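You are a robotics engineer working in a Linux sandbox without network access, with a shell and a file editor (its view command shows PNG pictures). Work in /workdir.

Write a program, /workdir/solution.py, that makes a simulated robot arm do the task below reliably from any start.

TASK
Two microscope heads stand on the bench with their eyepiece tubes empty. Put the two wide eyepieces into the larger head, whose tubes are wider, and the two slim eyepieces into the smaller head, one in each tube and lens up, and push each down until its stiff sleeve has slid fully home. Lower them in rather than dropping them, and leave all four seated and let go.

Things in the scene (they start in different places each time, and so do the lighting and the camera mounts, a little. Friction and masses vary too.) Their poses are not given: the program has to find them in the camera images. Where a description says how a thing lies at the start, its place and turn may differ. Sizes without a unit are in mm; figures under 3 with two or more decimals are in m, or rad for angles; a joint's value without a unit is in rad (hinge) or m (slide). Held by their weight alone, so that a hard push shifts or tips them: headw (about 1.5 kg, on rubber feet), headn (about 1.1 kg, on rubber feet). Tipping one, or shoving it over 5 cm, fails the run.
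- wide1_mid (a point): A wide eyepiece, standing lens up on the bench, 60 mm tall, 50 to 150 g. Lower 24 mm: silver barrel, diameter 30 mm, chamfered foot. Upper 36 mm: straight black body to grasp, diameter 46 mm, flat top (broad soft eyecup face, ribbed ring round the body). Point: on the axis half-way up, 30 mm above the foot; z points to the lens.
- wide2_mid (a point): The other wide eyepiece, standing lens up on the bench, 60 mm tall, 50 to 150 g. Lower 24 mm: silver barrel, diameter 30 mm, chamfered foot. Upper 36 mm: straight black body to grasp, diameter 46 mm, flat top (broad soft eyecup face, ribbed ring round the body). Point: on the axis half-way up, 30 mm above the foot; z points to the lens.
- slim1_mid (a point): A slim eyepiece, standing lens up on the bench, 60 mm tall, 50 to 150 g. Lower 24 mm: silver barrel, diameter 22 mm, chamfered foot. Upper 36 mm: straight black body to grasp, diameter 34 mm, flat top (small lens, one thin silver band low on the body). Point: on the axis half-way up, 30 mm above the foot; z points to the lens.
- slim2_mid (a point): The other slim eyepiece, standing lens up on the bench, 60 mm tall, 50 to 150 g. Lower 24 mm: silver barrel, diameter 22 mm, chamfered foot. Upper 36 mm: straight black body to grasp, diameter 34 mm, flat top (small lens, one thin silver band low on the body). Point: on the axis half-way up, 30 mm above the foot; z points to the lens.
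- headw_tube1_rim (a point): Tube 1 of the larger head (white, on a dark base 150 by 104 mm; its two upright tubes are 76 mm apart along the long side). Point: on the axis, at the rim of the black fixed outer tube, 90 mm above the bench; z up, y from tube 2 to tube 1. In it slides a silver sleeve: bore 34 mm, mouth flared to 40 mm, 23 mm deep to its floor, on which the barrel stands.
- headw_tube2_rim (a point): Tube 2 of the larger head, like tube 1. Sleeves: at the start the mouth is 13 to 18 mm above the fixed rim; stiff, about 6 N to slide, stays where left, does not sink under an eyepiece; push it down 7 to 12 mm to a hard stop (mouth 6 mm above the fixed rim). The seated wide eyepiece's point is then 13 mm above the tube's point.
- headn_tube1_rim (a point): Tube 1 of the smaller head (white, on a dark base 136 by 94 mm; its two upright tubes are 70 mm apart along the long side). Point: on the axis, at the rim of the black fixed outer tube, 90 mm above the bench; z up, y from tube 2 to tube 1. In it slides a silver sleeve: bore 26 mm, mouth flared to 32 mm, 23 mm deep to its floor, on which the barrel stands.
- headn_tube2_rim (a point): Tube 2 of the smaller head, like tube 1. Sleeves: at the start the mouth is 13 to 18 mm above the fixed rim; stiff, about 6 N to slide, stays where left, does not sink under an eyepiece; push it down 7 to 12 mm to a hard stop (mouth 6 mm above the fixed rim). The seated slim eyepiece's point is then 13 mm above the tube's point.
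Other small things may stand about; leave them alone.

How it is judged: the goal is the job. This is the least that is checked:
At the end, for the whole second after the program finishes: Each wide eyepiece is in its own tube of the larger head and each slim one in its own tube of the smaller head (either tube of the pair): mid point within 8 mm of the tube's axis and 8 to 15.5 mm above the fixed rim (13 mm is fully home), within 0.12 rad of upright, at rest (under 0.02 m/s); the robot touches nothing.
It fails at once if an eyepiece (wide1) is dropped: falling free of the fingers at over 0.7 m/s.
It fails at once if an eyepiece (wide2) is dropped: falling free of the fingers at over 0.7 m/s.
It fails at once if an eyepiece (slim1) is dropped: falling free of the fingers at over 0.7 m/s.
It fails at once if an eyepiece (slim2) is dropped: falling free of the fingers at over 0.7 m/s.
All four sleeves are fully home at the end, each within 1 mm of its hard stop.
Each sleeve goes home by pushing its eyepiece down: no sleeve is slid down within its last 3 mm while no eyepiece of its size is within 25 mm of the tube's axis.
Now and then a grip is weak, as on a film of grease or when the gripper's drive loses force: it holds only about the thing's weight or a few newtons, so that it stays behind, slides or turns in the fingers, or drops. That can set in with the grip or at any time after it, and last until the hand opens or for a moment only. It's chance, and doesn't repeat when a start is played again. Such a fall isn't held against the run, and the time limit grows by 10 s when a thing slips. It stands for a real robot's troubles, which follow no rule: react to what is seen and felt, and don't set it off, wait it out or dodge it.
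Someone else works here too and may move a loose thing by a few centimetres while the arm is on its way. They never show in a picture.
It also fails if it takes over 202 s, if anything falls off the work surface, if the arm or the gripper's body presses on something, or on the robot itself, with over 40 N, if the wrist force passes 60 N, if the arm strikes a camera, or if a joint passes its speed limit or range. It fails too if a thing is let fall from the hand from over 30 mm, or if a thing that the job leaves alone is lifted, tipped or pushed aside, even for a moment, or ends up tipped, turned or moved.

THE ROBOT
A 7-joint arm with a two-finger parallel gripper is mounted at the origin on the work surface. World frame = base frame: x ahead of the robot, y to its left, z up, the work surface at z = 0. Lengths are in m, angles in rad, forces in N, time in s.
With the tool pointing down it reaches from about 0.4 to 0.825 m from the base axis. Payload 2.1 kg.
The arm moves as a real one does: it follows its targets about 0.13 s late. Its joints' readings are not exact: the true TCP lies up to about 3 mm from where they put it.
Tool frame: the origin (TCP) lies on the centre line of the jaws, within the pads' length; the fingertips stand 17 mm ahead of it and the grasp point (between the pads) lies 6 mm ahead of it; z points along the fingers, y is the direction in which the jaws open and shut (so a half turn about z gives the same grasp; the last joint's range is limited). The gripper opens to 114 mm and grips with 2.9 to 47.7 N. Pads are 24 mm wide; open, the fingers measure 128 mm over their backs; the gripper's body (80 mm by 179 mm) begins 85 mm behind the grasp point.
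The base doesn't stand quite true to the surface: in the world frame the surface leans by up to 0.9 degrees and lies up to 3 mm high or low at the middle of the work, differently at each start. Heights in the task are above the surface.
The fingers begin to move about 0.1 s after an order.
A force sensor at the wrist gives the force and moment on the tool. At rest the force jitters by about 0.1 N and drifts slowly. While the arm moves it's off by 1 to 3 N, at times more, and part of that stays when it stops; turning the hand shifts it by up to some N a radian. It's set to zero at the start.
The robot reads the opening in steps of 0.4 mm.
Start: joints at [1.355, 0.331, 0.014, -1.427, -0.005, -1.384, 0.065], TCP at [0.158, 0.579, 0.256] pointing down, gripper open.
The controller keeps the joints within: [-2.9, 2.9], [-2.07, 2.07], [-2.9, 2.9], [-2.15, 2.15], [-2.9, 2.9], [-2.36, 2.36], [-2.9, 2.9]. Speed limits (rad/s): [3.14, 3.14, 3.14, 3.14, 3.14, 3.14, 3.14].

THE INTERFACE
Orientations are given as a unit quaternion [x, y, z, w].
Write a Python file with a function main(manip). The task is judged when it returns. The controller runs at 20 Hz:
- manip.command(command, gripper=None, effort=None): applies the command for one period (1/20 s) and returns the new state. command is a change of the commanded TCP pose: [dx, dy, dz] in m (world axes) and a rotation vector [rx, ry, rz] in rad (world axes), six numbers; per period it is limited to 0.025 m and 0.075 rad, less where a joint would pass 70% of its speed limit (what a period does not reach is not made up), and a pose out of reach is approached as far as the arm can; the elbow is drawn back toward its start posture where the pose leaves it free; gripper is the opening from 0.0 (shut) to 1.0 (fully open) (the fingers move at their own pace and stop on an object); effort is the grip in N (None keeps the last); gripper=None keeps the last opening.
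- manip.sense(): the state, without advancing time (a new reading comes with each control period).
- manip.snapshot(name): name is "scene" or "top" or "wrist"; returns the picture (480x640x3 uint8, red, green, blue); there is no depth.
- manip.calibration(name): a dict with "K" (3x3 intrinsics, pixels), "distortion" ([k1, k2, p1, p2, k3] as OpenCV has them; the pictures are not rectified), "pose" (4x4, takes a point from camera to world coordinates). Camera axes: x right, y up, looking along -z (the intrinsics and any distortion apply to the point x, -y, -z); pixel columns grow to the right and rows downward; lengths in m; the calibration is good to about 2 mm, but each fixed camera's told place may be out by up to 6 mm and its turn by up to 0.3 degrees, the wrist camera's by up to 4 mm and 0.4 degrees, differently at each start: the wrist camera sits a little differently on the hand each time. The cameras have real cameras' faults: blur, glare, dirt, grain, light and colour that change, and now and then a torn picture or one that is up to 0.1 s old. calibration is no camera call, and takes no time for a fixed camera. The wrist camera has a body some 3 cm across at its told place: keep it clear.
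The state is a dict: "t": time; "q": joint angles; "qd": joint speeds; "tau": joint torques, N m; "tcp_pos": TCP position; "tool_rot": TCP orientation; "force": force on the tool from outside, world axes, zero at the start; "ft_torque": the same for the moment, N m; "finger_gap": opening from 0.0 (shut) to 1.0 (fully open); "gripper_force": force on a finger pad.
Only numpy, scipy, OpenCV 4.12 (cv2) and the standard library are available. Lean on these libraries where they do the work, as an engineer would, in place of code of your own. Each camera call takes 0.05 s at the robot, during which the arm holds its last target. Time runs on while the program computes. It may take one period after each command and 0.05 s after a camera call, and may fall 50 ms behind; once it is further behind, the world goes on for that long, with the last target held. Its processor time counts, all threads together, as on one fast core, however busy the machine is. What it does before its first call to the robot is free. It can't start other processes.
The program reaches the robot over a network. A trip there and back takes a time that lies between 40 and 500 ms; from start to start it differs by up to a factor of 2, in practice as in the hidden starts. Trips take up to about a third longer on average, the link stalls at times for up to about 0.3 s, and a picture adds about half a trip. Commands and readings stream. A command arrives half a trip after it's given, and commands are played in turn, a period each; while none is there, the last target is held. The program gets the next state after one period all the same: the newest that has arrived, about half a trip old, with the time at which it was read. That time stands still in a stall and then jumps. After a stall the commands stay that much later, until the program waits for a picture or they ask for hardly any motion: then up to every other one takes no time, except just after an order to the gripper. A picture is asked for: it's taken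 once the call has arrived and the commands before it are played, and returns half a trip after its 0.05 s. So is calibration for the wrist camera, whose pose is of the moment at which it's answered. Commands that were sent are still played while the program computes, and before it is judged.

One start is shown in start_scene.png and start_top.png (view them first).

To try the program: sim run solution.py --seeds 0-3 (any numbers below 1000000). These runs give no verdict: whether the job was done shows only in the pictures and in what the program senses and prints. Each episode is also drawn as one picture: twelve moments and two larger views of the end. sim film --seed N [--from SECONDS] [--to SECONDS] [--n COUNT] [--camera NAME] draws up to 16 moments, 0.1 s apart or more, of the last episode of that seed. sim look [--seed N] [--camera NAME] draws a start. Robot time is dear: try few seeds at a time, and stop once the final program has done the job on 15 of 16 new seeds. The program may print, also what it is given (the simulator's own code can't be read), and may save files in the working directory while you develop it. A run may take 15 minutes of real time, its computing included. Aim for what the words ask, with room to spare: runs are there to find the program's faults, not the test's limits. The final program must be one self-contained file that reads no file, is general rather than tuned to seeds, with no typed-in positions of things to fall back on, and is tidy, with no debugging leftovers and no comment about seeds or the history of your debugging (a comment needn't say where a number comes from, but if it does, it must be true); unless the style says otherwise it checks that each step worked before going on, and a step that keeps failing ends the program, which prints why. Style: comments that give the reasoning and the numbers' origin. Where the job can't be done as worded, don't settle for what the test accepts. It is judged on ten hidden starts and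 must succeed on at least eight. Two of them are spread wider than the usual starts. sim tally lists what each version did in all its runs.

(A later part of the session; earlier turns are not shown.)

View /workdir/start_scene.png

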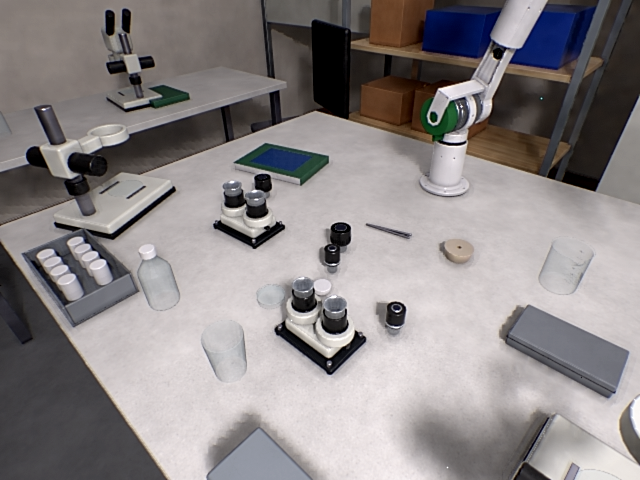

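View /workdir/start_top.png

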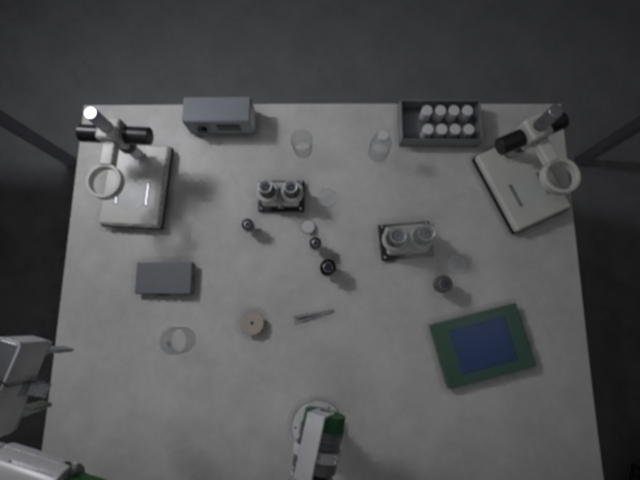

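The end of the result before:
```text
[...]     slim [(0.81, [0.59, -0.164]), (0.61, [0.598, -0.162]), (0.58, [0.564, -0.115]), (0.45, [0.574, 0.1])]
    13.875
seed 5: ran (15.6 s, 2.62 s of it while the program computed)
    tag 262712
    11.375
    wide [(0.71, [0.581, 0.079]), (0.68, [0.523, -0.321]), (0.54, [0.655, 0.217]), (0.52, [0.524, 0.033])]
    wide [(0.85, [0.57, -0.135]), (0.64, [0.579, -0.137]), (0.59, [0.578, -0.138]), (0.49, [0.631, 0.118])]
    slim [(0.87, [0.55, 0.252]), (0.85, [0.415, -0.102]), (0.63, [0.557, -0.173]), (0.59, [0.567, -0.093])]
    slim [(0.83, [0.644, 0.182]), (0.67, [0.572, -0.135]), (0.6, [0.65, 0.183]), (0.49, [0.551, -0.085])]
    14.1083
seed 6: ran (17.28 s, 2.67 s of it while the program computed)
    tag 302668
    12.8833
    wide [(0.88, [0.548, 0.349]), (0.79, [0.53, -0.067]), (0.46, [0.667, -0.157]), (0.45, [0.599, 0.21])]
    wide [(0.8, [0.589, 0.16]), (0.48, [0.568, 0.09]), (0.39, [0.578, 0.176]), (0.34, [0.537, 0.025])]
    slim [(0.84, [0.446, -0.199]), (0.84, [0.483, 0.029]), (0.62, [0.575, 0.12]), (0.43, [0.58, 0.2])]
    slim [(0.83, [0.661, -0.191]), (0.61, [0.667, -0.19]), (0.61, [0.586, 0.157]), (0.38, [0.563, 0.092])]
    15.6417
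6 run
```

```bash
cd /workdir; cat > t_main.py <<'E'
np.set_printoptions(precision=4,suppress=True,linewidth=150)
def sight(view,score,size,r,p,reach):
    g=Grid(p,reach+.03,reach+.03); s,q=g.peaks(score(view,g,size,p[2])*(g.distance(p)<reach),p[2],.1)[0]
    c,rr,sh=fit_ring(view,q,r); print('  sight',score.__name__,round(s,2),c,round(rr*1e3,2),sh); return c
def main(manip):
    arm=Arm(manip); views=[]
    def over(p,a,z=.215):
        arm.move(at_height(p-pointing_down(a).apply(arm.mount),z),a)
    for i,(r,a) in enumerate([(.56,.56),(.72,.25),(.72,-.25),(.56,-.56),(.55,-.19),(.55,.19)]):
        over(r*unit(a),a,.33)
        views.append(arm.look(.9 if i==0 else .3))
        if i==0: arm.resync()
    g=Grid((.55,0),.3,.52)
    for s in SIZES:
        e=g.peaks(fuse(views,g,eyepiece_score,s,HEIGHT),HEIGHT,.3)[0][1]
        t=find_heads(views,g,s)[0][1][0]
        if s is WIDE:
            ps=[];Rs=[]
            for a in(1.5,-1.5):
                over(e,a); ps.append(sight(arm.look(),eyepiece_score,s,s.lens,e,.05)); Rs.append(arm.rot.as_matrix())
            d=np.linalg.solve((Rs[0]-Rs[1])[:2,:2],(ps[1]-ps[0])[:2]); print('cal',d); arm.mount[:2]+=d
        arm.jaws(2*s.body+.03)
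        over(e,0.); e=sight(arm.look(),eyepiece_score,s,s.lens,e,.05)
        arm.move(at_height(e,.19)); arm.move(at_height(e,.097)); e2=sight(arm.look(),eyepiece_score,s,s.lens,e,.05)
        if apart(e,e2)>.008: e=e2; arm.move(at_height(e,.097))
        arm.move(at_height(e,.055),speed=.1); arm.hold(.2); arm.jaws(0,30); arm.hold(1.5); print('gap',arm.gap,arm.state['gripper_force'],arm.force)
        sight(arm.look(0),eyepiece_score,s,s.lens,e,.02)
        arm.move(at_height(e,.215)); over(t,0.); v=arm.look(); t=sight(v,tube_score,s,s.lip,t,.03)
        h=sight(v,eyepiece_score,s,s.lens,arm.pos+.005*UP,.02)-arm.pos; print('held',h,arm.force)
        arm.move(at_height(t,.175)); arm.look(); f0=arm.hold(.3); print('push',arm.time)
        while arm.target[2]>.112 and (arm.force-f0)[2]<16: arm.step(arm.target-UP*PERIOD*(.01 if arm.target[2]>.146 else .003))
        arm.hold(1); arm.look(0); arm.move(arm.target+.002*UP); arm.jaws(2*s.body+.02); arm.hold(1); arm.look(0); arm.move(at_height(t,.215)); over(t,0.)
        sight(arm.look(),eyepiece_score,s,s.lens,at_height(t,SEATED_TOP),.02)
E
cat src/[123]*.py t_main.py harness.py > t.py; sim run t.py --seeds 3-4
cat > plot.py <<'E'
import pickle,sys,numpy as np
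cal,pics,log=pickle.load(open(f'd/r_{sys.argv[1]}.pkl','rb'));a,b=map(float,sys.argv[2:4]);st=int(sys.argv[4])
c=np.cumsum([l[1][:3] for l in log],0); off=None
for (s,_,k),p in list(zip(log,c))[::st]:
    if a<=s['t']<=b:
        if off is None: off=s['tcp_pos']-p
        print('%.2f cz %.1f'%(s['t'],(p+off)[2]*1e3),(s['tcp_pos']*1e3).round(1),s['force'].round(1),'%.1f %.1f'%(s['finger_gap']*114,s['gripper_force']),k or '')
E
```

```text
seed 3: ran (82.98 s, 2.73 s of it while the program computed)
  peaks (forces smoothed over 0.04 s; joint_speed as a share of its limit): {'wrist_N': 17.5, 'joint_speed': 0.48}; upsets: ['wide1 was moved 25 mm at 14.5 s']
  printed:
    tag 258489
      sight eyepiece_score 0.73 [0.4247 0.2047 0.06  ] 12.76 1.0
      sight eyepiece_score 0.72 [0.4282 0.2045 0.06  ] 12.76 1.0
    cal [-0.0001  0.0017]
      sight eyepiece_score 0.74 [0.4264 0.205  0.06  ] 12.76 1.0
      sight eyepiece_score 0.47 [0.4277 0.2032 0.06  ] 12.71 0.84375
    gap 0.046044794785978505 12.83919408917427 [-0.0922 -0.6233  0.7814]
      sight eyepiece_score 0.27 [0.4282 0.2042 0.06  ] 12.57 0.65625
      sight tube_score 0.76 [ 0.4908 -0.2757  0.1055] 21.14 0.90625
      sight eyepiece_score 0.43 [ 0.4116 -0.3004  0.2205] 12.74 0.796875
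    held [ 0.002  -0.0008  0.005 ] [ 0.4714 -0.3226 -1.8349]
    push 33.7167
      sight eyepiece_score 0.67 [ 0.4896 -0.2757  0.133 ] 12.78 1.0
      sight eyepiece_score 0.84 [ 0.5254 -0.3497  0.06  ] 7.89 0.921875
      sight eyepiece_score 0.81 [ 0.5258 -0.3505  0.06  ] 7.75 0.921875
    gap 0.033487123480711645 29.99766916036606 [ 0.215  -0.4337  1.8575]
      sight eyepiece_score 0.46 [ 0.5266 -0.3504  0.06  ] 7.72 0.765625
      sight tube_score 0.72 [0.6799 0.0883 0.1055] 17.39 0.875
      sight eyepiece_score 0.4 [0.6003 0.065  0.2198] 7.74 0.765625
    held [ 0.0013 -0.0007  0.005 ] [-0.2172 -0.2278 -1.3066]
    push 66.5583
      sight eyepiece_score 0.89 [0.6789 0.0887 0.133 ] 7.98 1.0
seed 4: ran (77.26 s, 2.87 s of it while the program computed)
  peaks (forces smoothed over 0.04 s; joint_speed as a share of its limit): {'wrist_N': 18.12, 'joint_speed': 0.63}
  printed:
    tag 264392
      sight eyepiece_score 0.81 [ 0.4472 -0.167   0.06  ] 13.08 1.0
      sight eyepiece_score 0.82 [ 0.4505 -0.168   0.06  ] 13.12 1.0
    cal [-0.0005  0.0016]
      sight eyepiece_score 0.78 [ 0.4495 -0.1677  0.06  ] 13.05 1.0
      sight eyepiece_score 0.74 [ 0.4489 -0.1687  0.06  ] 12.93 1.0
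    gap 0.04566425929187951 30.000436305999756 [0.0856 1.4219 2.6801]
      sight eyepiece_score 0.52 [ 0.449  -0.1687  0.06  ] 12.97 0.8125
      sight tube_score 0.7 [0.5978 0.1235 0.1055] 21.08 0.90625
      sight eyepiece_score 0.42 [0.5158 0.1009 0.2199] 13.07 0.8125
    held [-0.0008 -0.0012  0.005 ] [-0.1197  1.0692 -1.7464]
    push 31.45
      sight eyepiece_score 0.66 [0.5971 0.1236 0.133 ] 12.86 1.0
      sight eyepiece_score 0.87 [ 0.5071 -0.0918  0.06  ] 7.85 0.921875
      sight eyepiece_score 0.83 [ 0.5066 -0.0916  0.06  ] 7.82 0.921875
    gap 0.033487123480711645 29.997996389865875 [-0.0436  1.4564  2.5874]
      sight eyepiece_score 0.48 [ 0.5065 -0.0926  0.06  ] 7.91 0.75
      sight tube_score 0.74 [ 0.5965 -0.1349  0.1055] 17.28 0.921875
      sight eyepiece_score 0.46 [ 0.5171 -0.1537  0.2198] 7.94 0.75
    held [-0.0008 -0.001   0.005 ] [ 0.1853  0.7252 -0.8777]
    push 59.625
      sight eyepiece_score 0.83 [ 0.5989 -0.1312  0.133 ] 7.87 0.984375
seed 3 drawn, picture: /workdir/pics/film_12_3.png
seed 4 drawn, picture: /workdir/pics/film_12_4.png
2 run
```

```bash
cd /workdir; python3 plot.py 258489 26.0 29.5 3; echo; python3 plot.py 258489 34 50 7; echo;  python3 plot.py 264392 60 74 7
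cat > mont.py <<'E'
import pickle,sys,numpy as np,cv2
cal,pics,log=pickle.load(open(f'd/r_{sys.argv[1]}.pkl','rb'));a,b=map(float,sys.argv[2:4])
I=[]
for i,(n,im,s) in enumerate(pics):
    if a<=s['t']<=b:
        im=(255*(im[...,::-1]/255.)**(np.log(.65)/np.log(np.clip(np.median(im),5,166)/255))).astype(np.uint8).copy(); cv2.putText(im,'%d %.1f'%(i,s['t']),(5,25),0,.9,(0,0,255),2); I.append(cv2.resize(im,(480,360),interpolation=cv2.INTER_AREA))
I=I[:16]
while len(I)%4: I.append(I[0]*0)
cv2.imwrite('m1.jpg',np.vstack([np.hstack(I[i:i+4]) for i in range(0,len(I),4)]))
E
python3 mont.py 258489 21 90
```

View /workdir/m1.jpg

```text
26.04 cz 67.4 [426.1 204.8  67.4] [ 0.4 -0.8 -1. ] 76.1 0.0 
26.19 cz 67.4 [426.  204.7  57.8] [ 0.3 -0.2 -0.6] 76.1 0.0 
26.34 cz 67.4 [426.2 204.8  55.1] [ 0.2 -0.6 -0.5] 76.1 0.0 
26.48 cz 67.4 [426.3 204.9  55. ] [ 0.2 -0.5 -0.2] 76.1 0.0 
26.64 cz 67.4 [426.3 204.9  54.9] [ 0.1 -0.3 -0.2] 60.1 0.0 
26.79 cz 67.4 [426.2 204.9  54.9] [ 0.1 -0.7  0.5] 45.7 30.0 
26.92 cz 67.4 [426.2 204.8  54.9] [ 0.1 -0.6  0.3] 45.7 30.0 
27.10 cz 67.4 [426.2 204.9  54.9] [ 0.1 -0.6  0.1] 46.0 12.8 
27.23 cz 67.4 [426.2 204.9  54.9] [ 0.1 -0.8  0.1] 46.0 12.8 
27.38 cz 67.4 [426.2 204.9  54.9] [ 0.2 -0.6  0.3] 46.0 12.8 
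27.54 cz 67.4 [426.2 204.9  54.9] [-0.1 -0.7  0.1] 46.0 12.8 
27.69 cz 67.4 [426.2 204.9  54.9] [ 0.  -0.6  0.8] 46.0 12.8 
28.32 cz 79.4 [426.2 205.   54.9] [-0.1 -0.8  0.8] 46.0 12.8 
28.48 cz 111.7 [426.2 205.   54.9] [-0.  -0.6  1.1] 46.0 12.8 
28.60 cz 154.8 [425.4 204.5  55. ] [ 1.3 -0.3 -2.5] 46.0 12.8 
28.78 cz 195.6 [421.9 202.6  76.9] [ 0.1 -0.1  0.2] 46.0 12.8 
28.93 cz 222.0 [423.9 203.8 110.3] [-1.  -0.7 -3. ] 46.0 12.8 
29.08 cz 227.4 [424.8 204.1 154.9] [ 0.4 -1.5 -0.9] 46.0 12.8 
29.23 cz 227.4 [425.4 203.5 188.9] [-0.3 -0.6 -1.2] 46.0 12.8 
29.37 cz 227.4 [425.4 203.7 207.8] [ 0.2 -1.   0.2] 46.0 12.8 

34.08 cz 174.8 [ 490.7 -275.8  174.8] [ 0.4 -0.5 -1.4] 46.0 12.8 
34.43 cz 171.3 [ 490.6 -275.8  171.9] [-0.2 -0.6 -1.1] 46.0 12.8 
34.79 cz 167.8 [ 490.6 -275.8  168.3] [ 0.2 -0.4 -1.3] 46.0 12.8 
35.12 cz 164.3 [ 490.6 -275.8  165. ] [ 0.1 -0.5 -0.9] 46.0 12.8 
35.48 cz 160.8 [ 490.6 -275.8  161.6] [ 0.2 -0.5 -0.8] 46.0 12.8 
35.83 cz 157.3 [ 490.7 -275.8  158.4] [ 0.5 -0.5 -0.8] 46.0 12.8 
36.18 cz 153.8 [ 490.7 -275.8  155.4] [ 0.1  0.1 -1.1] 46.0 12.8 
36.54 cz 150.3 [ 490.7 -275.8  151.5] [ 0.3 -0.6 -1.1] 46.0 12.8 
36.87 cz 148.6 [ 490.6 -275.7  147.7] [-0.4 -0.4 -1.1] 46.0 12.8 
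37.23 cz 147.5 [ 490.6 -275.8  145.2] [ 0.2 -0.2 -1.2] 46.0 12.8 
37.58 cz 146.5 [ 490.6 -275.8  144.1] [ 0.3 -0.2 -1. ] 46.0 12.8 
37.93 cz 145.4 [ 490.6 -275.8  143. ] [ 0.2 -0.2 -1.2] 46.0 12.8 
38.28 cz 144.4 [ 490.6 -275.8  142. ] [-0.1 -0.8 -1. ] 46.0 12.8 
38.63 cz 143.3 [ 490.6 -275.8  141. ] [ 0.1 -0.8 -0.9] 46.0 12.8 
38.98 cz 142.3 [ 490.6 -275.8  140.1] [-0.1 -0.4 -0.9] 46.0 12.8 
39.33 cz 141.2 [ 490.7 -275.8  139.3] [ 0.2 -0.4 -0.9] 46.0 12.8 
39.68 cz 140.2 [ 490.7 -275.8  138.1] [-0.1 -0.3 -0.4] 46.0 12.8 
40.03 cz 139.1 [ 490.6 -275.8  136.9] [-0.2 -0.7 -0.5] 46.0 12.8 
40.38 cz 138.1 [ 490.4 -275.8  136.2] [-0.3 -0.5  0.1] 46.0 12.8 
40.73 cz 137.0 [ 490.  -275.8  135. ] [-0.3 -0.8  1.2] 46.0 12.8 
41.08 cz 136.0 [ 490.6 -275.8  133.8] [-0.4 -0.6  1.2] 46.0 12.8 
41.43 cz 134.9 [ 490.9 -275.8  132.7] [ 0.  -0.9  0.7] 46.0 12.8 
41.78 cz 133.9 [ 491.1 -275.8  131.6] [ 0.1 -0.6  1. ] 46.0 12.8 
42.13 cz 132.8 [ 491.2 -275.8  130.6] [ 0.4 -0.4  1.3] 46.0 12.8 
42.48 cz 131.8 [ 491.  -275.8  129.6] [ 0.1 -0.5  1. ] 46.0 12.8 
42.82 cz 130.7 [ 490.7 -275.8  128.6] [ 0.6 -0.5  0.9] 46.0 12.8 
43.18 cz 129.7 [ 490.6 -275.8  127.5] [ 0.4 -0.3  1.5] 46.0 12.8 
43.53 cz 128.6 [ 490.6 -275.8  126.4] [ 0.1 -0.3  0.9] 46.0 12.8 
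43.88 cz 127.6 [ 490.6 -275.8  125.4] [-0.2 -0.3  0.8] 46.0 12.8 
44.23 cz 126.5 [ 490.6 -275.8  124.3] [-0.1 -0.6  1.1] 46.0 12.8 
44.58 cz 125.5 [ 490.6 -275.8  123.3] [-0.2 -0.5  1.1] 46.0 12.8 
44.92 cz 124.4 [ 490.6 -275.8  123. ] [ 0.  -0.5  3.8] 45.7 30.0 
45.28 cz 123.4 [ 490.7 -275.8  121.5] [ 0.1 -0.5  4.3] 45.7 30.0 
45.63 cz 122.3 [ 490.6 -275.8  120.1] [-0.  -0.4  4.5] 45.7 30.0 
45.98 cz 121.3 [ 490.7 -275.8  119.1] [ 0.3 -0.3  4.5] 45.7 30.0 
46.33 cz 120.2 [ 490.7 -275.8  118. ] [ 0.  -0.5  4.6] 45.7 30.0 
46.67 cz 119.2 [ 490.7 -275.8  117. ] [ 0.3 -0.7  4.4] 45.7 30.0 
47.04 cz 118.1 [ 490.7 -275.8  115.9] [ 0.4 -0.7  4.7] 45.7 30.0 
47.39 cz 117.1 [ 490.7 -275.8  114.9] [ 0.  -0.5  4.4] 45.7 30.0 
47.73 cz 116.0 [ 490.7 -275.8  114.8] [ 0.2 -0.3  7.2] 45.7 30.0 
48.08 cz 115.3 [ 490.7 -275.8  114.7] [ 0.2 -0.4  9.5] 45.7 30.0 
48.43 cz 115.3 [ 490.7 -275.8  114.6] [-0.   0.3 11.8] 45.7 30.0 
48.78 cz 115.3 [ 490.8 -275.8  114.6] [-0.2  0.3 11.9] 45.7 30.0 
49.63 cz 117.3 [ 490.8 -275.8  114.6] [-0.3  0.2 11.9] 45.7 30.0 
49.98 cz 117.3 [ 490.7 -275.8  114.6] [ 0.2 -0.3 11.2] 45.7 30.0 

60.12 cz 174.6 [ 597.7 -135.   174.6] [ 0.2  1.2 -0.9] 33.5 30.0 
60.47 cz 171.1 [ 596.8 -134.8  170.3] [-0.4  1.2 -0.3] 33.5 30.0 
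60.82 cz 167.6 [ 596.6 -134.8  166.2] [ 0.2  1.4 -0.8] 33.5 30.0 
61.17 cz 164.1 [ 596.5 -134.8  162.6] [ 0.1  1.1 -1. ] 33.5 30.0 
61.52 cz 160.6 [ 596.5 -134.8  159.1] [ 0.2  0.3 -0.9] 33.5 30.0 
61.88 cz 157.1 [ 596.5 -134.8  155.6] [ 0.3  1.3 -1. ] 33.5 30.0 
62.22 cz 153.6 [ 596.9 -134.6  152.3] [ 0.5  0.9 -0.1] 33.5 30.0 
62.58 cz 150.4 [ 597.  -133.4  148.6] [ 0.7  1.8 -0.5] 33.5 30.0 
62.92 cz 149.4 [ 597.2 -134.   145.9] [ 1.5  1.8 -0.3] 33.5 30.0 
63.27 cz 148.3 [ 597.1 -134.2  144.7] [ 1.9  2.7 -0.1] 33.5 30.0 
63.60 cz 147.3 [ 597.1 -134.2  143.7] [2.5 3.1 0.2] 33.5 30.0 
63.98 cz 146.2 [ 597.  -134.2  142.6] [3.2 3.1 0.5] 33.5 30.0 
64.33 cz 145.2 [ 596.9 -134.3  141.5] [3.8 3.7 0.4] 33.5 30.0 
64.67 cz 144.1 [ 596.9 -134.3  140.5] [3.9 4.2 0.4] 33.5 30.0 
65.03 cz 143.1 [ 596.9 -134.3  139.4] [4.2 4.2 0.4] 33.5 30.0 
65.37 cz 142.0 [ 596.9 -134.3  138.4] [4.2 5.  0.7] 33.5 30.0 
65.72 cz 141.0 [ 596.9 -134.3  137.5] [3.9 4.6 1. ] 33.5 30.0 
66.08 cz 139.9 [ 597.1 -134.3  137.3] [3.2 5.3 4.7] 33.5 30.0 
66.42 cz 138.9 [ 597.1 -134.3  136.1] [3.4 5.6 5.1] 33.5 30.0 
66.77 cz 137.8 [ 597.  -134.3  135.1] [3.5 5.4 4.9] 33.5 30.0 
67.12 cz 136.8 [ 597.  -134.3  134. ] [3.3 5.1 5.1] 33.5 30.0 
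67.47 cz 135.7 [ 597.  -134.3  133. ] [3.3 5.5 4.5] 33.5 30.0 
67.82 cz 134.7 [ 597.  -134.3  132. ] [3.5 5.3 4.7] 33.5 30.0 
68.16 cz 133.6 [ 597.  -134.4  130.9] [3.1 5.3 4.9] 33.5 30.0 
68.52 cz 132.6 [ 597.  -134.3  129.9] [3.3 5.1 5.2] 33.5 30.0 
68.86 cz 131.5 [ 597.  -134.4  128.8] [3.  5.4 4.9] 33.5 30.0 
69.22 cz 130.5 [ 597.  -134.4  127.8] [3.1 4.9 5. ] 33.5 30.0 
69.57 cz 129.4 [ 597.  -134.3  127. ] [3.  5.3 6.2] 33.5 30.0 
69.92 cz 128.4 [ 597.2 -134.3  127. ] [2.1 5.7 8.8] 33.5 30.0 
70.27 cz 127.3 [ 597.3 -134.4  126.9] [ 1.4  6.  11.8] 33.5 30.0 
70.62 cz 126.3 [ 597.3 -134.3  126.8] [ 1.2  6.4 14.6] 33.5 30.0 
70.97 cz 125.7 [ 597.3 -134.4  126.8] [ 1.4  6.5 16.6] 33.5 30.0 
71.27 cz 125.7 [ 597.3 -134.4  126.8] [ 1.3  6.5 17.4] 33.5 30.0 
71.67 cz 125.7 [ 597.3 -134.4  126.8] [ 1.3  6.5 17.3] 33.5 30.0 
72.36 cz 127.7 [ 597.3 -134.4  126.8] [ 1.1  6.6 17.7] 33.5 30.0 {'gripper': 0.4736842105263158, 'effort': None}
72.72 cz 127.7 [ 593.  -137.6  122.5] [ 0.6 -0.  -0.2] 41.9 0.0 
73.06 cz 127.7 [ 593.6 -138.2  121.2] [0.3 1.  0. ] 54.0 0.0 
73.41 cz 127.7 [ 595.4 -135.8  121.8] [ 0.2  1.3 -0.2] 54.0 0.0
```

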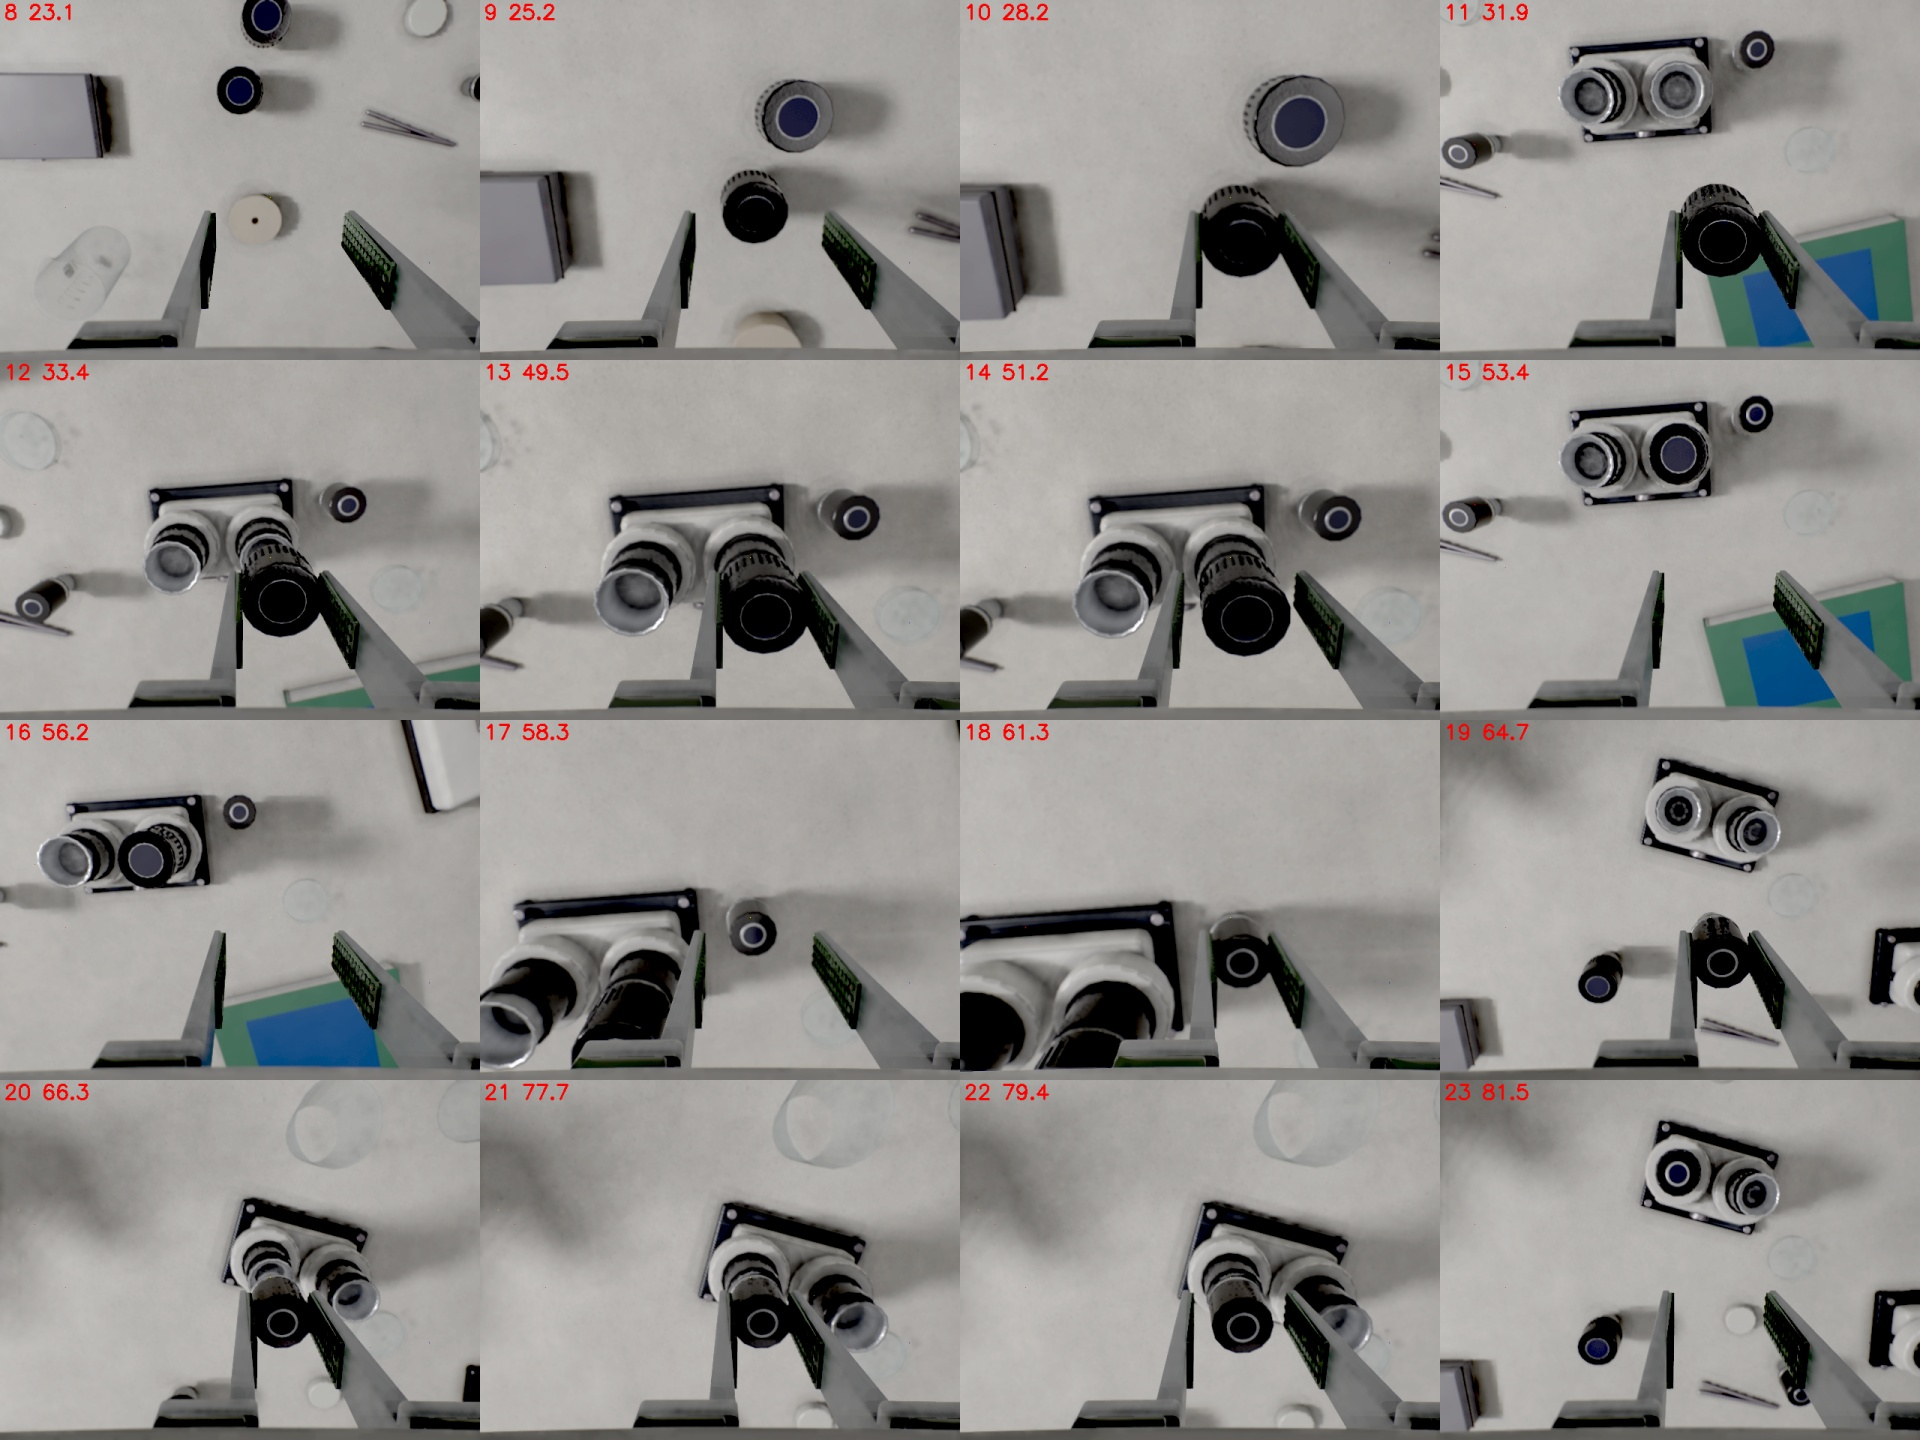

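```bash
cd /workdir; python3 plot.py 264392 56.6 60 2; python3 mont.py 264392 19 90
cat > off.py <<'E'
import pickle,sys,glob
exec(''.join(open(f).read() for f in sorted(glob.glob('src/*.py'))))
np.set_printoptions(precision=4,suppress=True,linewidth=150)
class Fake:
    def __init__(s,tag): s.cal,s.pics,s.log=pickle.load(open(f'd/r_{tag}.pkl','rb')); s.st=s.cal['wrist'][1]; s.arm=Arm(s)
    def calibration(s,n): return s.cal[n][0]
    def sense(s): return s.st
    def command(s,*a,**k): return s.st
    def snapshot(s,n): return s.im
    def view(s,i):
        _,s.im,s.st=s.pics[i]; s.arm.state=s.st; return s.arm.picture() if hasattr(s.arm,'picture') else s.arm.look(0)
E
cat > c.py <<'E'
from off import *
F=Fake('264392');F.arm.mount[:2]+=[-.0005,.0016]
for i in [2,3,4,19,20,21,22,23]:
    v=F.view(i);g=Grid((.59,-.164),.1,.1)
    for s,p in g.peaks(tube_score(v,g,SLIM,.1055),.1055,.5)[:2]: print(i,round(F.st['t'],2),round(s,2),fit_ring(v,p,SLIM.lip),v.centre,F.st['q'],abs(F.st['qd']).max().round(3))
E
python3 c.py
```

View /workdir/m1.jpg

```text
56.61 cz 172.6 [506.6 -93.1 172.6] [-0.6  0.3 -1.1] 33.5 30.0 
56.71 cz 172.6 [506.7 -92.9 194.4] [ 0.1 -0.6 -0.6] 33.5 30.0 
56.81 cz 172.6 [506.8 -92.4 208.1] [0.4 0.5 0. ] 33.5 30.0 
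56.89 cz 172.6 [506.6 -92.  212.6] [-0.3  0.8 -0.4] 33.5 30.0 
57.01 cz 172.6 [506.7 -97.4 215.4] [-1.3  1.1 -0.6] 33.5 30.0 
57.11 cz 172.6 [ 510.3 -110.7  215.8] [-1.2  0.6 -1. ] 33.5 30.0 
57.20 cz 172.6 [ 512.8 -126.7  215.6] [-0.8  1.5  0.2] 33.5 30.0 
57.32 cz 172.6 [ 516.  -146.3  215.3] [-0.  -0.2 -0.8] 33.5 30.0 
57.41 cz 172.6 [ 516.5 -154.6  215.3] [ 0.2  0.  -1.9] 33.5 30.0 
57.51 cz 172.6 [ 516.9 -155.2  215.1] [-0.1  0.6 -0.6] 33.5 30.0 
57.98 cz 170.3 [ 517.6 -153.6  214.8] [ 0.1  0.7 -0.9] 33.5 30.0 
58.09 cz 163.9 [ 517.7 -153.2  214.8] [ 0.1  1.  -0.6] 33.5 30.0 
58.18 cz 155.0 [ 517.7 -153.3  214.8] [-0.3  1.  -0.5] 33.5 30.0 
58.29 cz 145.5 [ 519.8 -151.8  212.7] [-0.7  1.2  0.3] 33.5 30.0 
58.38 cz 137.6 [ 528.5 -150.8  209.4] [ 0.8  0.3 -1.3] 33.5 30.0 
58.48 cz 133.1 [ 540.2 -148.5  203.1] [-0.7 -0.4 -1.2] 33.5 30.0 
58.58 cz 132.6 [ 559.3 -143.7  193.2] [ 1.9  0.3 -0.2] 33.5 30.0 
58.69 cz 132.6 [ 579.2 -139.5  183.5] [ 0.1  1.9 -1.3] 33.5 30.0 
58.78 cz 132.6 [ 590.2 -136.3  177.6] [-0.1  1.  -0.7] 33.5 30.0 
58.88 cz 132.6 [ 595.6 -133.3  174.9] [ 0.4  2.1 -0.4] 33.5 30.0 
59.38 cz 132.6 [ 596.8 -135.2  175. ] [-0.   1.3 -1. ] 33.5 30.0 
59.48 cz 132.6 [ 596.8 -135.   174.9] [ 0.   1.2 -0.7] 33.5 30.0 
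59.57 cz 132.6 [ 596.8 -135.   175. ] [ 0.1  1.2 -0.8] 33.5 30.0 
59.67 cz 132.1 [ 596.8 -134.8  174.9] [ 0.3  1.3 -0.7] 33.5 30.0 
59.77 cz 131.1 [ 596.9 -134.8  174.9] [ 0.4  1.3 -0.8] 33.5 30.0 
59.88 cz 130.1 [ 597.  -134.8  174.8] [ 0.1  1.1 -0.8] 33.5 30.0 
59.98 cz 129.1 [ 597.  -134.9  174.8] [ 0.1  1.1 -0.9] 33.5 30.0 
2 6.83 0.57 (array([ 0.5978, -0.1331,  0.1055]), np.float64(0.01715873192367511), np.float64(0.59375)) [ 0.6976 -0.1788  0.4912] [-0.1022  0.4455 -0.2066 -1.125   0.0885 -1.5801 -0.0394] 0.02
2 6.83 0.54 (array([ 0.5276, -0.1024,  0.1055]), np.float64(0.015598025554747564), np.float64(0.75)) [ 0.6976 -0.1788  0.4912] [-0.1022  0.4455 -0.2066 -1.125   0.0885 -1.5801 -0.0394] 0.02
3 8.51 0.51 (array([ 0.5044, -0.1135,  0.1055]), np.float64(0.015572676279679756), np.float64(0.96875)) [ 0.4753 -0.2973  0.4925] [-0.2722  0.1043 -0.2824 -1.5486  0.0293 -1.487   0.0006] 0.048
4 10.02 0.73 (array([ 0.5969, -0.1307,  0.1055]), np.float64(0.01738164936345173), np.float64(0.90625)) [ 0.539  -0.1049  0.4923] [-0.1005  0.0468 -0.0666 -1.6024  0.0028 -1.4917  0.0213] 0.005
4 10.02 0.61 (array([ 0.5802, -0.1983,  0.1055]), np.float64(0.017447258255618554), np.float64(0.90625)) [ 0.539  -0.1049  0.4923] [-0.1005  0.0468 -0.0666 -1.6024  0.0028 -1.4917  0.0213] 0.005
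19 57.89 0.74 (array([ 0.5964, -0.1349,  0.1055]), np.float64(0.017284420441060905), np.float64(0.921875)) [ 0.5982 -0.129   0.3772] [-0.1468  0.2447 -0.0864 -1.6375  0.0226 -1.2594 -0.2378] 0.02
19 57.89 0.6 (array([ 0.5793, -0.2022,  0.1055]), np.float64(0.017449089469728646), np.float64(0.984375)) [ 0.5982 -0.129   0.3772] [-0.1468  0.2447 -0.0864 -1.6375  0.0226 -1.2594 -0.2378] 0.02
23 75.8 0.67 (array([ 0.5825, -0.1973,  0.1055]), np.float64(0.01746828825992264), np.float64(0.921875)) [ 0.5974 -0.1332  0.3774] [-0.198   0.2367 -0.0351 -1.6448  0.0101 -1.257  -0.2395] 0.044
```

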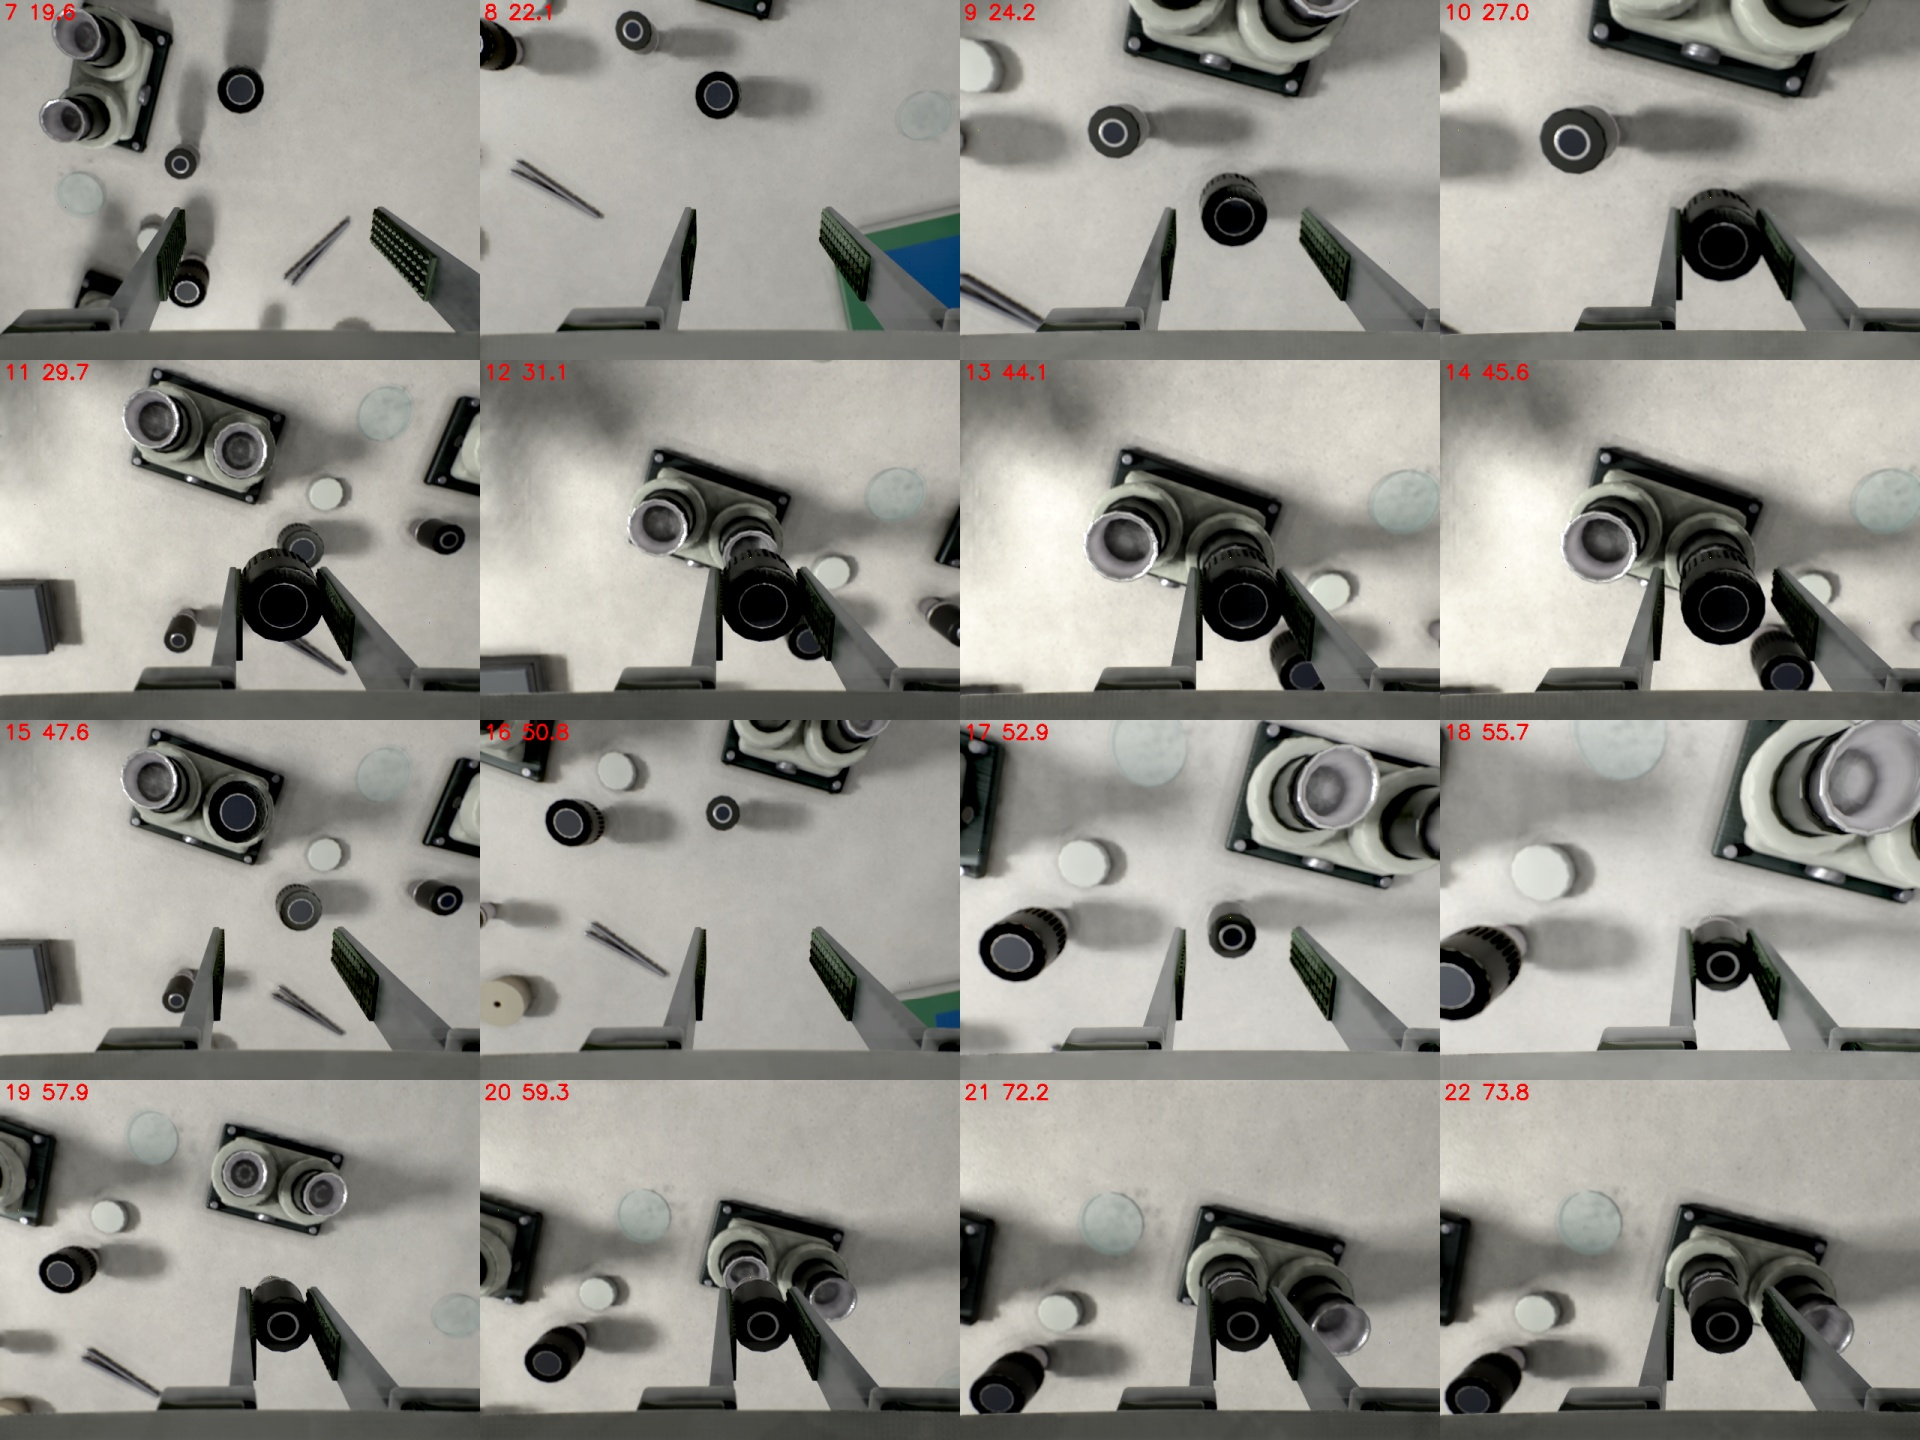

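```bash
cd /workdir; cat > t_main.py <<'E'
np.set_printoptions(precision=1,suppress=True,linewidth=170)
def main(manip):
    arm=Arm(manip); p=np.array([.517,-.155,.215])
    arm.move(np.array([.5,.1,.3]),0.); arm.hold(1); arm.resync()
    for d in [(0,.06,0),(0,-.06,0),(.06,0,0),(-.06,0,0),(0,0,.06),(0,.06,0)]:
        arm.move(p+d,0.); arm.move(p,0.); print(d)
        for k in range(3):
            v=arm.look(.4 if k==0 else 0); c,r,s=fit_ring(v,Grid(p*0+[.597,-.131,0],.04,.04).peaks(tube_score(v,Grid([.597,-.131],.04,.04),SLIM,.1055),.1055,.3)[0][1],SLIM.lip)
            print('  ',round(arm.time,2),c[:2]*1e3,(arm.pos-p)*1e3,(arm.rot*arm.target_rot.inv()).as_rotvec()*1e3,arm.state['q']*1e3)
E
cat src/[123]*.py t_main.py harness.py > t.py; cp d/r_264392.pkl d/r_a4.pkl;  cp d/r_258489.pkl d/r_a3.pkl; sim run t.py --seeds 4
python3 - <<'E'
from off import *
F=Fake('a4');np.set_printoptions(precision=1)
for s in sorted([l[0] for l in F.log]+[F.pics[19][2]],key=lambda s:s['t']):
    if 57.3<s['t']<58.2: print(round(s['t'],2),s['tcp_pos']*1e3,(Rotation.from_quat(s['tool_rot'])*pointing_down(0).inv()).as_rotvec()*1e3,s['q']*1e3)
cv2.imwrite('m2.png',cv2.resize(np.hstack([F.pics[19][1],F.pics[23][1]])[...,::-1],None,fx=1.5,fy=1.5))
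E
```

```text
seed 4: ran (20.82 s)
  peaks (forces smoothed over 0.04 s; joint_speed as a share of its limit): {'wrist_N': 3.73, 'joint_speed': 0.21}
  printed:
    tag 264392
    (0, 0.06, 0)
       5.82 [ 598.7 -131.5] [ 0.6 -0.3 -0.8] [-0.3  0.8  0.5] [   -8.4   281.8  -263.6 -1608.4    75.6 -1262.2  -285.6]
       6.21 [ 597.4 -131. ] [ 0.4 -0.6  0.3] [-0.5 -0.8 -0.4] [  -12.5   278.9  -259.  -1609.     73.8 -1262.5  -284. ]
       6.62 [ 597.3 -130.9] [-0.4 -0.5 -0.4] [-0.1  0.7 -0.6] [  -15.9   277.9  -254.9 -1611.2    72.3 -1262.5  -282.8]
    (0, -0.06, 0)
       8.36 [ 597.6 -131.9] [-0.6 -0.2 -0.4] [ 0.   1.6 -0.7] [  -89.4   259.   -162.5 -1625.6    43.1 -1262.1  -259.1]
       8.77 [ 597.5 -131. ] [-0.8 -1.5 -0.4] [-0.1  0.9 -2.6] [  -94.1   258.3  -159.5 -1626.3    42.3 -1261.3  -258.8]
       9.18 [ 597.8 -129.9] [-0.3 -0.3 -0.4] [-0.   0.7 -0.4] [  -94.    257.9  -157.  -1626.6    41.6 -1261.1  -258.2]
    (0.06, 0, 0)
       10.93 [ 597.6 -130.5] [-0.5 -0.7 -0.5] [-0.1  1.4 -0.8] [ -135.3   248.9  -107.1 -1634.3    27.2 -1261.1  -246.7]
       11.34 [ 597.5 -130.9] [-0.4 -0.5 -0.4] [-0.1  0.9 -0.6] [ -136.5   248.3  -105.2 -1634.8    26.8 -1260.8  -246.1]
       11.74 [ 597.5 -131. ] [-0.4 -0.5 -0.4] [-0.1  0.8 -0.7] [ -137.6   248.1  -103.9 -1635.     26.4 -1260.7  -245.8]
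    (-0.06, 0, 0)
       13.51 [ 597.3 -131.7] [-0.8 -1.8 -0.3] [-0.3  0.2 -2.8] [ -162.1   242.9   -77.  -1639.6    19.1 -1260.   -239.9]
       13.91 [ 597.6 -130.7] [-0.6 -1.2 -0.5] [-0.1  0.7 -2. ] [ -162.1   243.2   -75.8 -1639.4    18.9 -1260.4  -239.5]
       14.31 [ 597.6 -130.5] [-0.4 -0.7 -0.5] [-0.1  0.9 -0.9] [ -161.7   243.2   -75.  -1639.4    18.6 -1260.6  -239.3]
    (0, 0, 0.06)
       16.07 [ 597.3 -130.7] [-0.4 -0.5 -0.2] [ 0.1  0.4 -0.5] [ -175.5   239.8   -58.  -1642.     14.4 -1260.6  -235.7]
       16.46 [ 597.5 -130.8] [-0.4 -0.4 -0.5] [ 0.3  0.8 -0.5] [ -175.9   240.    -57.4 -1642.3    14.4 -1260.4  -235.6]
       16.85 [ 597.5 -131. ] [-0.4 -0.5 -0.4] [-0.   0.9 -0.6] [ -176.3   240.    -57.  -1642.4    14.  -1260.5  -235.3]
    (0, 0.06, 0)
       18.61 [ 596.9 -133.2] [-0.5 -0.7 -0.5] [ 0.3  0.4 -0.2] [ -180.2   239.2   -53.2 -1643.2    13.4 -1260.   -235.8]
       19.02 [ 597.4 -131. ] [-0.5 -0.9 -0.4] [-0.1  0.8 -1.2] [ -180.2   239.3   -53.2 -1643.1    13.  -1260.3  -234.6]
       19.42 [ 597.4 -130.9] [-0.6 -0.8 -0.5] [-0.2  1.  -1.2] [ -180.2   239.3   -53.  -1643.1    12.8 -1260.5  -234.4]
seed 4 drawn, picture: /workdir/pics/film_13_4.png
1 run
57.32 [ 516.  -146.3  215.3] [-2.2 -3.5 -2.5] [ -127.1   236.4   -95.  -1647.3    21.9 -1255.   -223.7]
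57.36 [ 517.  -151.3  215.3] [-3.4 -5.8 -4.5] [ -133.4   240.1   -97.7 -1643.     22.3 -1253.3  -230.6]
57.41 [ 516.5 -154.6  215.3] [-2.8 -3.7 -6.4] [ -138.2   242.7   -99.5 -1639.9    23.1 -1256.   -235.5]
57.46 [ 516.4 -155.8  215.2] [-2.5 -2.9 -6.7] [ -141.    244.    -99.3 -1638.5    23.4 -1256.9  -237.7]
57.51 [ 516.9 -155.2  215.1] [-1.7 -2.3 -4.5] [ -142.5   244.5   -96.4 -1637.8    23.4 -1257.8  -238.7]
57.89 [ 517.9 -152.7  214.8] [ 0.3 -1.   0.3] [ -146.8   244.7   -86.4 -1637.5    22.6 -1259.4  -237.8]
57.93 [ 517.8 -153.1  214.8] [ 0.3 -0.9 -0.7] [ -147.7   244.7   -86.4 -1637.5    22.5 -1259.5  -237.7]
57.98 [ 517.6 -153.6  214.8] [-0.3 -0.7 -1.1] [ -148.1   244.8   -86.5 -1637.5    21.9 -1259.5  -237.6]
58.03 [ 517.7 -153.3  214.8] [ 0.1 -0.8 -1. ] [ -147.9   244.8   -86.4 -1637.5    22.3 -1259.5  -237.4]
58.09 [ 517.7 -153.2  214.8] [ 0.1 -0.8 -0.9] [ -147.7   244.7   -86.4 -1637.5    22.2 -1259.6  -237.4]
58.11 [ 517.7 -153.2  214.8] [ 0.1 -0.7 -0.9] [ -147.7   244.8   -86.4 -1637.4    22.2 -1259.6  -237.4]
58.18 [ 517.7 -153.3  214.8] [ 0.1 -0.7 -1.5] [ -148.1   244.8   -86.1 -1637.4    22.1 -1259.7  -236.9]
```

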